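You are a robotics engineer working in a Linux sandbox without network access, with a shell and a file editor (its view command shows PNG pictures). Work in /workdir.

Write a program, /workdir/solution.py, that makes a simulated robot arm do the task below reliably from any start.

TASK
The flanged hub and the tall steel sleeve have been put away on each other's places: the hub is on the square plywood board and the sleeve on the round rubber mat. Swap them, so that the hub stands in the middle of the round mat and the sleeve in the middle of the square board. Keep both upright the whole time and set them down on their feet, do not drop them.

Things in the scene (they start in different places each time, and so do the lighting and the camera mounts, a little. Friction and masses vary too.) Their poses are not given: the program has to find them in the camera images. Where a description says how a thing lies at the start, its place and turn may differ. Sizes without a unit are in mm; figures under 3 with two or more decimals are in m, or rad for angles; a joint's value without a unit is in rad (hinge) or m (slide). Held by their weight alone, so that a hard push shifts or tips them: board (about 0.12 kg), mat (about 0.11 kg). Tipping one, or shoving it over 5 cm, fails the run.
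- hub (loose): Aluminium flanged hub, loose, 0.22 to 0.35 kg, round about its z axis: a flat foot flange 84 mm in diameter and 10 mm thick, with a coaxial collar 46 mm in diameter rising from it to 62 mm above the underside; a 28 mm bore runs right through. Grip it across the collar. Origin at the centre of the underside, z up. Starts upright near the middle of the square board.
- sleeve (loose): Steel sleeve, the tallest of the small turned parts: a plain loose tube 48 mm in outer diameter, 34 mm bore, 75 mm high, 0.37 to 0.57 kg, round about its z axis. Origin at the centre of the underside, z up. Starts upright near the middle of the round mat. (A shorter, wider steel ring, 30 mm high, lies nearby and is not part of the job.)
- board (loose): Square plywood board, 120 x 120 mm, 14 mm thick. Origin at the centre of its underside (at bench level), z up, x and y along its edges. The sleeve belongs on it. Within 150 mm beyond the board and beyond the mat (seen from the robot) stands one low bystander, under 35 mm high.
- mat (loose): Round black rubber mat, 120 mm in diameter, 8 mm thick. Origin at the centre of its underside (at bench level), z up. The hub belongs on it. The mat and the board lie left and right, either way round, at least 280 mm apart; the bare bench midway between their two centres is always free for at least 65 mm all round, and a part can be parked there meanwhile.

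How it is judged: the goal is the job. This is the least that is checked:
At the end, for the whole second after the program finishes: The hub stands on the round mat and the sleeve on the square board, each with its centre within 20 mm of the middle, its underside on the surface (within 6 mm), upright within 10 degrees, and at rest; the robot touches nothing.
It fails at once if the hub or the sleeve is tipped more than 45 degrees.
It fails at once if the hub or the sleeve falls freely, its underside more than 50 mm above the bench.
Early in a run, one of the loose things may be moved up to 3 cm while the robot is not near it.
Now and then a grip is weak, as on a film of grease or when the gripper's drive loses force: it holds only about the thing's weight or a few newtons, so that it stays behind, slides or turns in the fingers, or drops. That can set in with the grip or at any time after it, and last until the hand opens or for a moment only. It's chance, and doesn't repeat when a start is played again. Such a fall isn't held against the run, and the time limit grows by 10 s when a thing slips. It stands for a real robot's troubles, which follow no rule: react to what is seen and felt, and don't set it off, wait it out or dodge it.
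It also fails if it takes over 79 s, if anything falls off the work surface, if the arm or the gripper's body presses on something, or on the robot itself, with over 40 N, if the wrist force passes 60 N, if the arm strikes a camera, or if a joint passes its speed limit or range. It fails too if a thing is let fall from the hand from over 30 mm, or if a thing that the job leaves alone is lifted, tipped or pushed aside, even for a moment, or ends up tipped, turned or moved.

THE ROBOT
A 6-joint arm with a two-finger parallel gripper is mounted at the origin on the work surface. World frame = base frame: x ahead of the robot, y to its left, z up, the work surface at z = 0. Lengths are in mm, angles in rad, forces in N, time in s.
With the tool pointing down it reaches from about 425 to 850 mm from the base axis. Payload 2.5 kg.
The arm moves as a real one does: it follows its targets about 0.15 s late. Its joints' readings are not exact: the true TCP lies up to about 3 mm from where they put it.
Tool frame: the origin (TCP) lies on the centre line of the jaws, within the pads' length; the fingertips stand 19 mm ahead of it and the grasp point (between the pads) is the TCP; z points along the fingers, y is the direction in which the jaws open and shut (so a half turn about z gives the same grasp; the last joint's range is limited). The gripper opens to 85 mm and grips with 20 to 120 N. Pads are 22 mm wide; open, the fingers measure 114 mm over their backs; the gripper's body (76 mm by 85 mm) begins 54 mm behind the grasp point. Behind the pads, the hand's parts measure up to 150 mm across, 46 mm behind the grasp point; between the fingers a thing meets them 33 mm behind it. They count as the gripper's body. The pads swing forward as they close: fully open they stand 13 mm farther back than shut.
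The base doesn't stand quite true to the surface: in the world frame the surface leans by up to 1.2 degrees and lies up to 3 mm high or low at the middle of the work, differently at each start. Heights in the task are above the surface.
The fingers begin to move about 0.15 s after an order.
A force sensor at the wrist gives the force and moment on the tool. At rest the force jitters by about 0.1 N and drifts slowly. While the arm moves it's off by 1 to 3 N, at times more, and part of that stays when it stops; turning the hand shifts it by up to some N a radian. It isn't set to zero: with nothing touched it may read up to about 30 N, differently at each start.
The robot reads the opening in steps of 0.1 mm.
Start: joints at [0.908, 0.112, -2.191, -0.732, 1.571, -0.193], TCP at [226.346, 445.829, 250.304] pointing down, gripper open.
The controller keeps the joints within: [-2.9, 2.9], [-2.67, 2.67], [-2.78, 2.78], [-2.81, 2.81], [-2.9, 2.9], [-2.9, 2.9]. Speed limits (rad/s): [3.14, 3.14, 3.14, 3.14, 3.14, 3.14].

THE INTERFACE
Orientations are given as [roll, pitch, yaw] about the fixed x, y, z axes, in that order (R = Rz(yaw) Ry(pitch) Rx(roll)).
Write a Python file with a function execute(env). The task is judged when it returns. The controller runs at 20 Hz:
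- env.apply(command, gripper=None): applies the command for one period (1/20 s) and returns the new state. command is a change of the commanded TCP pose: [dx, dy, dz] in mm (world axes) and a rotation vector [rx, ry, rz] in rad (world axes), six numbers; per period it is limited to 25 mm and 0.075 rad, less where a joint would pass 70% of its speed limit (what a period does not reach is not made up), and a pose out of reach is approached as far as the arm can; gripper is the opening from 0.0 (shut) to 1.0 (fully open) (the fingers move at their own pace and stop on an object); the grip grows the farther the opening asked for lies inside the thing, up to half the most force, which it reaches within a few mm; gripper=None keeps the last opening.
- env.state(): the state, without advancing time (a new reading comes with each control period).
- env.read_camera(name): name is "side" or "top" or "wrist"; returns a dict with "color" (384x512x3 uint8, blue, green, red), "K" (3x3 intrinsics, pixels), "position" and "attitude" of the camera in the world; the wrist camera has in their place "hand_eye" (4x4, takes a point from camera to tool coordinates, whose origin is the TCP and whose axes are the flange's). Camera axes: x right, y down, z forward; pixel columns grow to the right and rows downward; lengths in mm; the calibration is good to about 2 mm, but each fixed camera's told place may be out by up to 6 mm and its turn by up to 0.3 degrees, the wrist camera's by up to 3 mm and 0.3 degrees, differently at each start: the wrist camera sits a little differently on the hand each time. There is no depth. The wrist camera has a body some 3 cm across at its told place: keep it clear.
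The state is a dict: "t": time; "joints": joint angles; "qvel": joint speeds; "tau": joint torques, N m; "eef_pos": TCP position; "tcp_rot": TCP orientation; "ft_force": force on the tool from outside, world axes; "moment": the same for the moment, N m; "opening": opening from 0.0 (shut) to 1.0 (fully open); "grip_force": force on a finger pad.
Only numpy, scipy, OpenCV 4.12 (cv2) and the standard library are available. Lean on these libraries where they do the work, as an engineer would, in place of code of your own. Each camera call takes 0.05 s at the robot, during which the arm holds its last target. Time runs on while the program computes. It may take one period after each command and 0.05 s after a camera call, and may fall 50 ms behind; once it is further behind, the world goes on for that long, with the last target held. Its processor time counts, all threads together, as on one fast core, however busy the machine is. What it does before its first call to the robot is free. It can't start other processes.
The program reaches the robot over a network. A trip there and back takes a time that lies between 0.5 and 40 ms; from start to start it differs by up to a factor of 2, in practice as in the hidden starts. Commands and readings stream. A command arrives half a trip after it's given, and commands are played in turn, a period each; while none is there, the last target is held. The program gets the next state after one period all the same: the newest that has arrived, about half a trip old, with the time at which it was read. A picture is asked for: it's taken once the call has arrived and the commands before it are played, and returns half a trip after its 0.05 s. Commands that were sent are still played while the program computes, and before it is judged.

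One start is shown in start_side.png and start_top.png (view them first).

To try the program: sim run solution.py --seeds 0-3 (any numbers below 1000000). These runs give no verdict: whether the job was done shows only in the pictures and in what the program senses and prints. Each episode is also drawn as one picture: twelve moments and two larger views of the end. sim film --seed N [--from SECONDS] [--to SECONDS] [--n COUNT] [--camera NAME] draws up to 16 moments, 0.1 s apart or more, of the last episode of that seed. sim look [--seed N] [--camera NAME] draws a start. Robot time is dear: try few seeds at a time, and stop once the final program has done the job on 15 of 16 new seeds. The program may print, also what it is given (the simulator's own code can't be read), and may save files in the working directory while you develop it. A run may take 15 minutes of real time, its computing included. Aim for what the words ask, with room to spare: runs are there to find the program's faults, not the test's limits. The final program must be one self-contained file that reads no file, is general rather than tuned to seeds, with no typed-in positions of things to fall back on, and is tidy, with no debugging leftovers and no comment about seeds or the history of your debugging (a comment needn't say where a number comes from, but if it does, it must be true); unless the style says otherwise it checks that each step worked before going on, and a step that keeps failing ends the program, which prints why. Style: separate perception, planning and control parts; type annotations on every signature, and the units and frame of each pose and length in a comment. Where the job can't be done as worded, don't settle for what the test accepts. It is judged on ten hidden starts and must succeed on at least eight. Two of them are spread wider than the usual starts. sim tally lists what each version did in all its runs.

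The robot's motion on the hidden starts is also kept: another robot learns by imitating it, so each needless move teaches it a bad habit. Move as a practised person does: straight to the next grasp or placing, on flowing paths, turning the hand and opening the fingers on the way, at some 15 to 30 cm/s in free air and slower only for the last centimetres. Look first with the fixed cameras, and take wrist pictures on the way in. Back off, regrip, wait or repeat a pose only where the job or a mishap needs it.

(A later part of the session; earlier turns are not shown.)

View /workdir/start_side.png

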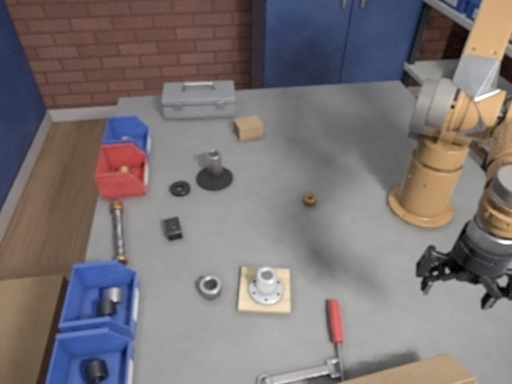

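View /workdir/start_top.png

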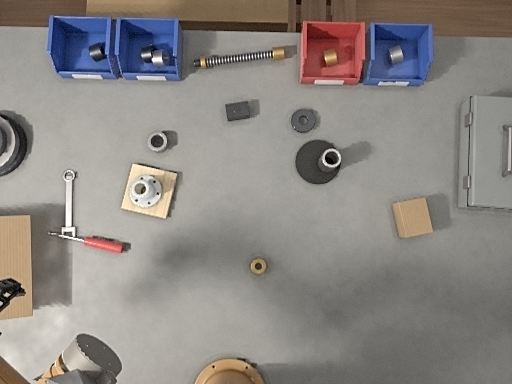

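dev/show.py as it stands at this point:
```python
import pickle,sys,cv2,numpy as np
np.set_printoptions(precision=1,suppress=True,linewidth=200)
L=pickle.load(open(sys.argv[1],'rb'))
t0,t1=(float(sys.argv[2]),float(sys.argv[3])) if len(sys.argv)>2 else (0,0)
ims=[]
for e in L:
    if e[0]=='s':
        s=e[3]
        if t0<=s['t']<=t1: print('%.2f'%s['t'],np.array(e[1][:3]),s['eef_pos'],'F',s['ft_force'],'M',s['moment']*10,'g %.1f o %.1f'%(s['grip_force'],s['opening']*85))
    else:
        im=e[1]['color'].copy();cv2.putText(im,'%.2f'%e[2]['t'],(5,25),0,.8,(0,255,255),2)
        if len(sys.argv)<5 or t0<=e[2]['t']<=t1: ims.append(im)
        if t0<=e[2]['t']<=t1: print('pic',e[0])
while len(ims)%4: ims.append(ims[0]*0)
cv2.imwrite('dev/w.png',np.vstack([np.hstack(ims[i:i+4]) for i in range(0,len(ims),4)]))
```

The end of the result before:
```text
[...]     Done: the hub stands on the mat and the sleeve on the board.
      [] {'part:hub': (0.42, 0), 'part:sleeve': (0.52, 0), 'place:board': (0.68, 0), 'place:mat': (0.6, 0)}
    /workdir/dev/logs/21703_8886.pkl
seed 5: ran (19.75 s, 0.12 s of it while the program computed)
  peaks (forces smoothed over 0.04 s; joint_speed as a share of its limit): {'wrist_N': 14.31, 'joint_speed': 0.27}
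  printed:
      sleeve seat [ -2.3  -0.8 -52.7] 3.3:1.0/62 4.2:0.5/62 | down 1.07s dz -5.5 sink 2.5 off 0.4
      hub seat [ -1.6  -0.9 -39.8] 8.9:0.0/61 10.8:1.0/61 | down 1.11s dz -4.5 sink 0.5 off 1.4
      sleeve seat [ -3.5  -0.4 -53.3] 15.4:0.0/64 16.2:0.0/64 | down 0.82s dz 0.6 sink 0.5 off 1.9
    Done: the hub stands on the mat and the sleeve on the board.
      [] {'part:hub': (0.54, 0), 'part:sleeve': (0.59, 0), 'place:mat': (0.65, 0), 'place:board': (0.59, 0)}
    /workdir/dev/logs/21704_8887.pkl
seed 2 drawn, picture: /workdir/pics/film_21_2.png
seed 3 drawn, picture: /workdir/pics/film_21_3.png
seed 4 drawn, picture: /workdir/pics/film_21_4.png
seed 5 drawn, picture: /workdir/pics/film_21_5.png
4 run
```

View /workdir/pics/film_21_2.png

```bash
cd /workdir; python3 dev/show.py dev/logs/21720_8884.pkl 13.2 16.6; sim tally; cat > dev/plot.py <<'E'
import pickle,sys,cv2,numpy as np
out=[]
for f in sys.argv[1:]:
    L=[e for e in pickle.load(open(f,'rb')) if e[0]=='s']
    t=np.array([e[3]['t'] for e in L]);P=np.array([e[3]['eef_pos'] for e in L]);v=np.linalg.norm(np.diff(P,axis=0),axis=1)/np.diff(t)
    im=np.full((700,900,3),255,np.uint8)
    pl=lambda x,y,c:cv2.polylines(im,[np.column_stack([x,y]).astype(np.int32)],False,c,1,cv2.LINE_AA)
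    pl(450-P[:,1],280-P[:,2],(0,0,0));pl(450-P[:,1],950-P[:,0]*.9,(255,0,0));pl(t[1:]*900/t[-1],700-v*.45,(0,0,255))
    out.append(im)
cv2.imwrite('dev/p.png',np.hstack(out))
E
python3 dev/plot.py dev/logs/21700_8881.pkl dev/logs/21703_8886.pkl
```

View /workdir/dev/p.png

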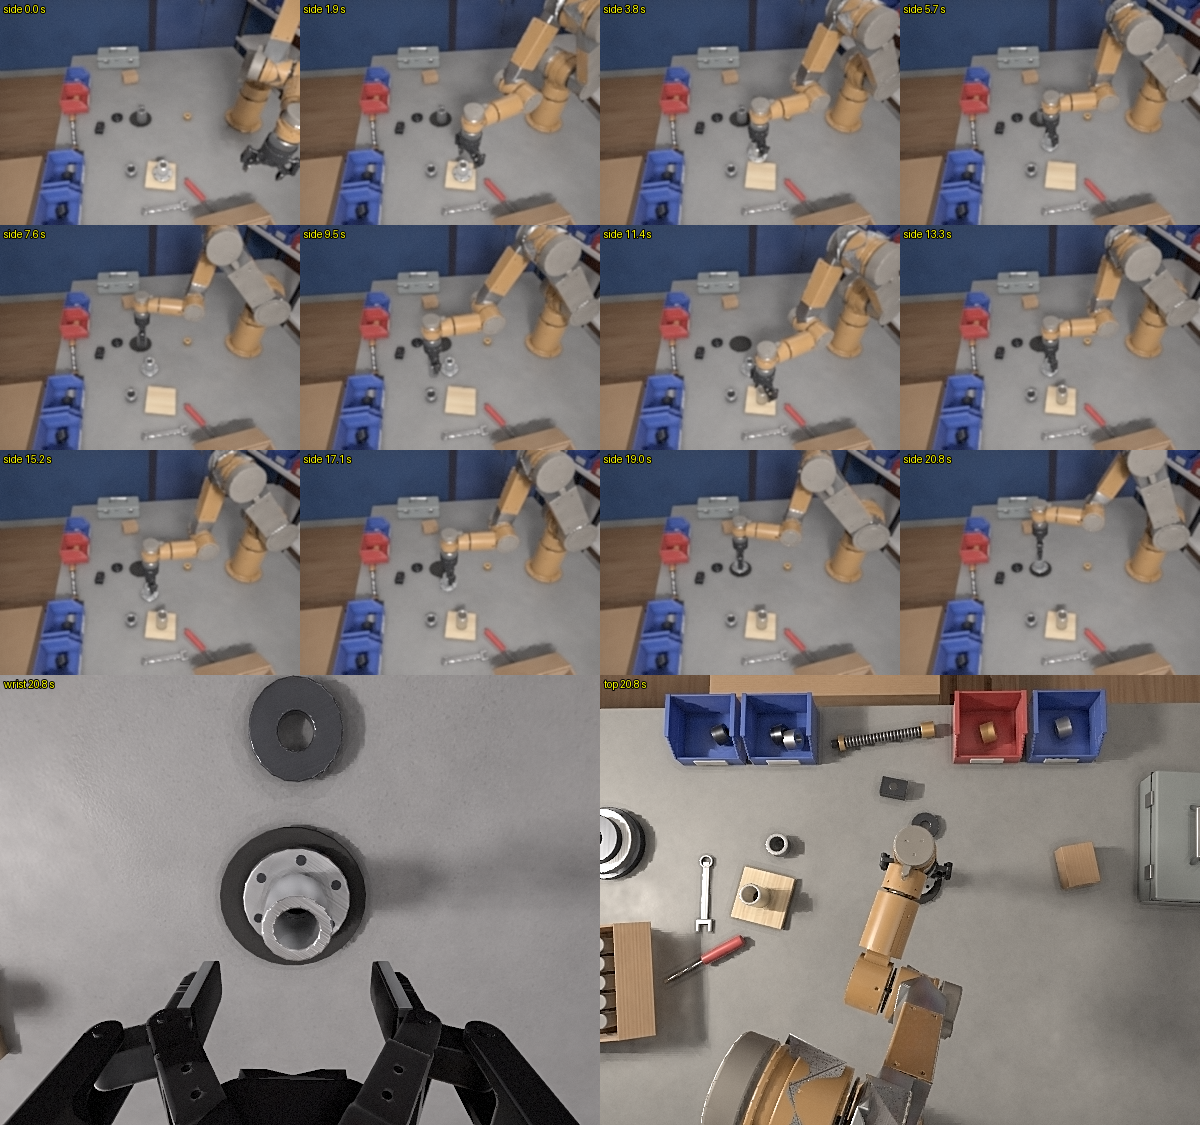

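```text
13.22 [0. 0. 0.] [514.1  98.4  39.4] F [-1.  -3.  -9.6] M [ 1.5  0.1 -0.2] g 0.0 o 74.0
13.27 [0. 0. 0.] [514.5  98.4  38.2] F [-0.8 -2.2 -9.1] M [ 1.3  0.1 -0.2] g 0.0 o 74.0
13.32 [0. 0. 0.] [515.1  98.5  38.2] F [-0.6 -2.3 -8.8] M [ 1.6  0.1 -0.2] g 0.0 o 70.6
13.37 [0. 0. 0.] [515.5  98.5  38.3] F [-0.8 -2.8 -8.7] M [ 1.4 -0.  -0.2] g 0.0 o 63.6
13.42 [0. 0. 0.] [515.6  98.5  38.3] F [-1.  -2.8 -8.5] M [ 1.5  0.  -0.1] g 0.0 o 56.4
13.47 [0. 0. 0.] [515.6  98.5  38.3] F [-1.  -2.7 -8.5] M [ 1.5  0.1 -0.2] g 0.0 o 48.9
13.52 [0. 0. 0.] [516.4  98.6  39. ] F [ -0.1  -3.3 -11. ] M [ 0.4 -0.2 -0.2] g 61.3 o 44.8
pic wrist
13.63 [0.  0.  0.9] [516.5  98.7  38.9] F [-1.6 -3.6 -2.6] M [2.7 2.9 0.2] g 62.3 o 44.8
13.68 [0.  0.  2.6] [516.5  98.8  38.8] F [-0.5 -1.  -5.3] M [ 5.3  0.5 -2.3] g 59.9 o 44.7
13.73 [ 0.  -0.   4.4] [515.9  98.8  38.2] F [-0.7 -2.7 -6.1] M [ 4.  -0.8 -0.6] g 47.4 o 44.0
pic wrist
13.85 [0.  0.  6.3] [514.8  98.6  41.2] F [ -1.1  -3.5 -10.3] M [ 1.6  0.6 -0.2] g 10.4 o 44.4
13.90 [0. 0. 8.] [515.4  98.7  43.9] F [-0.1 -2.  -8.9] M [ 3.1 -0.1 -0.1] g 10.0 o 44.5
pic wrist
14.02 [0.  0.  4.8] [515.   98.6  53.5] F [-1.7 -3.7 -9. ] M [ 1.7  0.6 -0.1] g 7.3 o 44.5
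14.07 [0.  0.  1.9] [516.2  98.7  58.2] F [ 0.3 -2.5 -8. ] M [ 3.  -0.2 -0.2] g 6.8 o 44.4
14.12 [0. 0. 0.] [515.7  98.5  60.9] F [-0.4 -2.9 -9.5] M [ 2.1  0.2 -0.2] g 6.6 o 44.4
pic wrist
14.22 [ 0.  -0.  -0.6] [515.8  98.5  65.9] F [-0.9 -3.  -9.1] M [ 1.9  0.1 -0.1] g 9.8 o 44.4
14.28 [ 0.   0.  -0.9] [515.7  98.5  66.4] F [-0.7 -2.9 -9.4] M [ 1.6 -0.2 -0.2] g 9.9 o 44.3
14.32 [ 0.   0.  -0.9] [515.6  98.5  66.3] F [-0.4 -2.9 -8.8] M [ 1.6 -0.3 -0.1] g 10.2 o 44.3
14.38 [ 0.   0.  -0.9] [515.6  98.4  66.2] F [-0.5 -3.2 -8.2] M [ 1.6 -0.1 -0.2] g 10.4 o 44.3
14.43 [ 0.   0.  -0.9] [515.5  98.3  65.5] F [-0.1 -3.4 -7.1] M [ 1.7 -0.5 -0.2] g 11.5 o 44.3
14.47 [ 0.   0.  -0.9] [515.   98.3  64.3] F [-0.9 -3.4 -7.5] M [ 1.6 -0.1 -0.3] g 12.1 o 44.3
14.53 [ 0.   0.  -0.9] [514.9  98.3  63.3] F [-1.  -3.3 -7.6] M [ 1.9 -0.  -0.2] g 12.6 o 44.3
14.57 [ 0.   0.  -0.9] [514.7  98.4  62.2] F [-1.1 -2.8 -7.2] M [ 2.3  0.  -0.2] g 12.9 o 44.3
14.62 [ 0.   0.  -0.9] [514.6  98.4  61.1] F [-1.  -2.6 -7.2] M [ 2.6  0.3 -0.2] g 11.9 o 44.4
14.68 [ 0.   0.  -0.9] [514.6  98.4  60.1] F [-0.8 -2.6 -7.4] M [ 2.6  0.4 -0.1] g 10.2 o 44.4
14.72 [ 0.   0.  -0.9] [514.7  98.4  59.2] F [-1.  -2.6 -7.4] M [ 2.8  0.5 -0.2] g 9.9 o 44.4
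14.78 [ 0.   0.  -0.9] [514.8  98.4  58.3] F [-1.1 -2.4 -7.3] M [ 3.2  0.5 -0.1] g 10.0 o 44.4
14.82 [ 0.   0.  -0.9] [514.9  98.5  57.5] F [-1.1 -2.4 -7.6] M [ 3.6  0.6 -0.2] g 10.0 o 44.4
14.88 [ 0.   0.  -0.9] [515.   98.5  56.6] F [-1.1 -2.4 -7.7] M [ 3.9  0.6 -0.2] g 9.9 o 44.5
14.93 [ 0.   0.  -0.9] [515.   98.5  55.8] F [-1.5 -2.1 -7.5] M [ 4.2  0.6 -0.1] g 9.9 o 44.5
14.97 [ 0.   0.  -0.9] [515.1  98.6  54.9] F [-1.4 -2.4 -7.5] M [ 4.3  0.6 -0.1] g 9.8 o 44.5
15.03 [ 0.   0.  -0.9] [515.1  98.6  54. ] F [-1.3 -2.4 -7.5] M [ 4.2  0.6 -0.2] g 9.5 o 44.5
15.07 [ 0.   0.  -0.9] [515.1  98.6  53.1] F [-1.  -2.2 -7.5] M [ 4.2  0.6 -0.1] g 9.2 o 44.5
15.12 [ 0.   0.  -0.9] [515.2  98.6  52.2] F [-1.1 -1.9 -7.4] M [ 4.2  0.6 -0.1] g 9.1 o 44.5
15.18 [ 0.   0.  -0.9] [515.2  98.6  51.3] F [-1.4 -1.7 -7.8] M [ 4.2  0.6 -0.2] g 9.0 o 44.5
15.22 [ 0.   0.  -0.9] [515.2  98.5  50.5] F [-0.9 -2.  -7.7] M [ 4.   0.5 -0.1] g 8.9 o 44.5
15.28 [0.  0.  2.7] [515.2  98.5  49.6] F [-1.4 -2.1 -7.6] M [ 4.1  0.5 -0.1] g 8.9 o 44.5
15.32 [0. 0. 0.] [515.1  98.5  48.7] F [-0.8 -1.8 -7.6] M [ 4.1  0.1 -0.2] g 8.9 o 44.5
15.38 [0. 0. 0.] [514.9  98.3  48.7] F [-1.5 -2.1 -9.2] M [ 2.6  0.6 -0.2] g 8.4 o 44.5
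15.43 [0. 0. 0.] [515.4  98.1  49.3] F [-0.6 -2.4 -8.4] M [ 1.6  0.  -0.2] g 0.0 o 48.0
15.47 [0. 0. 0.] [515.6  98.1  49.8] F [-1. -3. -8.] M [ 1.4 -0.1 -0.2] g 0.0 o 55.2
15.53 [0. 0. 0.] [515.5  98.2  50. ] F [-1.  -2.8 -8.5] M [ 1.5  0.1 -0.2] g 0.0 o 62.4
pic wrist
15.64 [-0.1 -0.2 -0.7] [515.7  98.1  50.4] F [-0.9 -2.6 -8.3] M [ 1.5  0.  -0.2] g 0.0 o 74.0
15.69 [-0.4 -0.5 -2.3] [515.7  98.1  50.4] F [-0.9 -2.5 -8.4] M [ 1.5  0.  -0.2] g 0.0 o 74.0
15.74 [-0.5 -0.7 -3.8] [515.7  98.   50.4] F [-0.9 -2.5 -8.3] M [ 1.5  0.1 -0.2] g 0.0 o 74.0
15.79 [-0.3 -0.4 -3.9] [515.8  97.8  50. ] F [-0.9 -2.4 -7.4] M [ 1.5  0.  -0.2] g 0.0 o 74.0
15.84 [-0.1 -0.1 -2.3] [515.8  97.5  48.1] F [-0.7 -2.5 -7.4] M [ 1.5 -0.1 -0.2] g 0.0 o 74.0
15.89 [-0.  -0.  -0.8] [515.   96.9  44.6] F [-0.1 -2.5 -7.8] M [ 1.4 -0.1 -0.2] g 0.0 o 74.0
15.94 [0. 0. 0.] [513.6  96.6  40.5] F [ 0.2 -2.2 -8.6] M [ 1.4  0.2 -0.1] g 0.0 o 74.0
15.99 [0. 0. 0.] [512.6  96.4  37.5] F [-1.3 -3.3 -9.4] M [ 1.4  0.2 -0.1] g 0.0 o 74.0
16.04 [0. 0. 0.] [512.4  96.4  36.2] F [-1.  -2.9 -8.9] M [ 1.4  0.1 -0.2] g 0.0 o 74.0
16.09 [0. 0. 0.] [512.9  96.4  36.2] F [-0.9 -2.3 -8.6] M [ 1.4 -0.  -0.2] g 0.0 o 70.6
16.14 [0. 0. 0.] [513.4  96.4  36.5] F [-1.1 -2.7 -8.5] M [ 1.5 -0.  -0.2] g 0.0 o 63.6
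16.19 [0. 0. 0.] [513.7  96.4  36.7] F [-0.8 -2.7 -8.5] M [ 1.5  0.  -0.2] g 0.0 o 56.4
16.24 [0. 0. 0.] [513.8  96.5  36.7] F [-0.8 -2.8 -8.5] M [ 1.5  0.  -0.2] g 0.0 o 48.9
16.29 [0. 0. 0.] [514.5  96.9  37.6] F [ 0.1 -1.2 -7.9] M [ 3.4 -0.5 -0.1] g 63.4 o 43.9
pic wrist
16.41 [0. 0. 1.] [514.5  96.8  37.3] F [-0.9 -3.  -5.3] M [2.5 1.1 0. ] g 63.9 o 43.9
16.46 [0.  0.  2.8] [514.5  96.7  37.3] F [-1.  -2.6 -6.1] M [ 3.6  0.9 -0.2] g 63.9 o 43.9
16.51 [0.  0.  4.6] [514.4  96.8  37.3] F [-0.1 -2.7 -7.8] M [ 2.8 -0.9 -0.3] g 63.9 o 43.9
16.56 [0.  0.  6.5] [513.6  96.5  37.5] F [ -0.5  -3.5 -12.2] M [ 1.2 -0.1 -0.2] g 63.3 o 43.9
version 1, dev/grab.py: 12 runs, on seeds 0-11; peak wrist force 0 N, highest fall 0 mm, largest shift of a thing to be left alone 0 mm
version 2, dev/explore.py: 3 runs, on seeds 0-2; peak wrist force 3 N, highest fall 0 mm, largest shift of a thing to be left alone 0 mm
version 3, dev/logged.py: 2 runs, on seeds 0-1; peak wrist force 25 N, highest fall 0 mm, largest shift of a thing to be left alone 0 mm
version 4, dev/logged.py: 4 runs, on seeds 2-5; peak wrist force 19 N, highest fall 0 mm, largest shift of a thing to be left alone 0 mm
The program as it stands hasn't run.
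```

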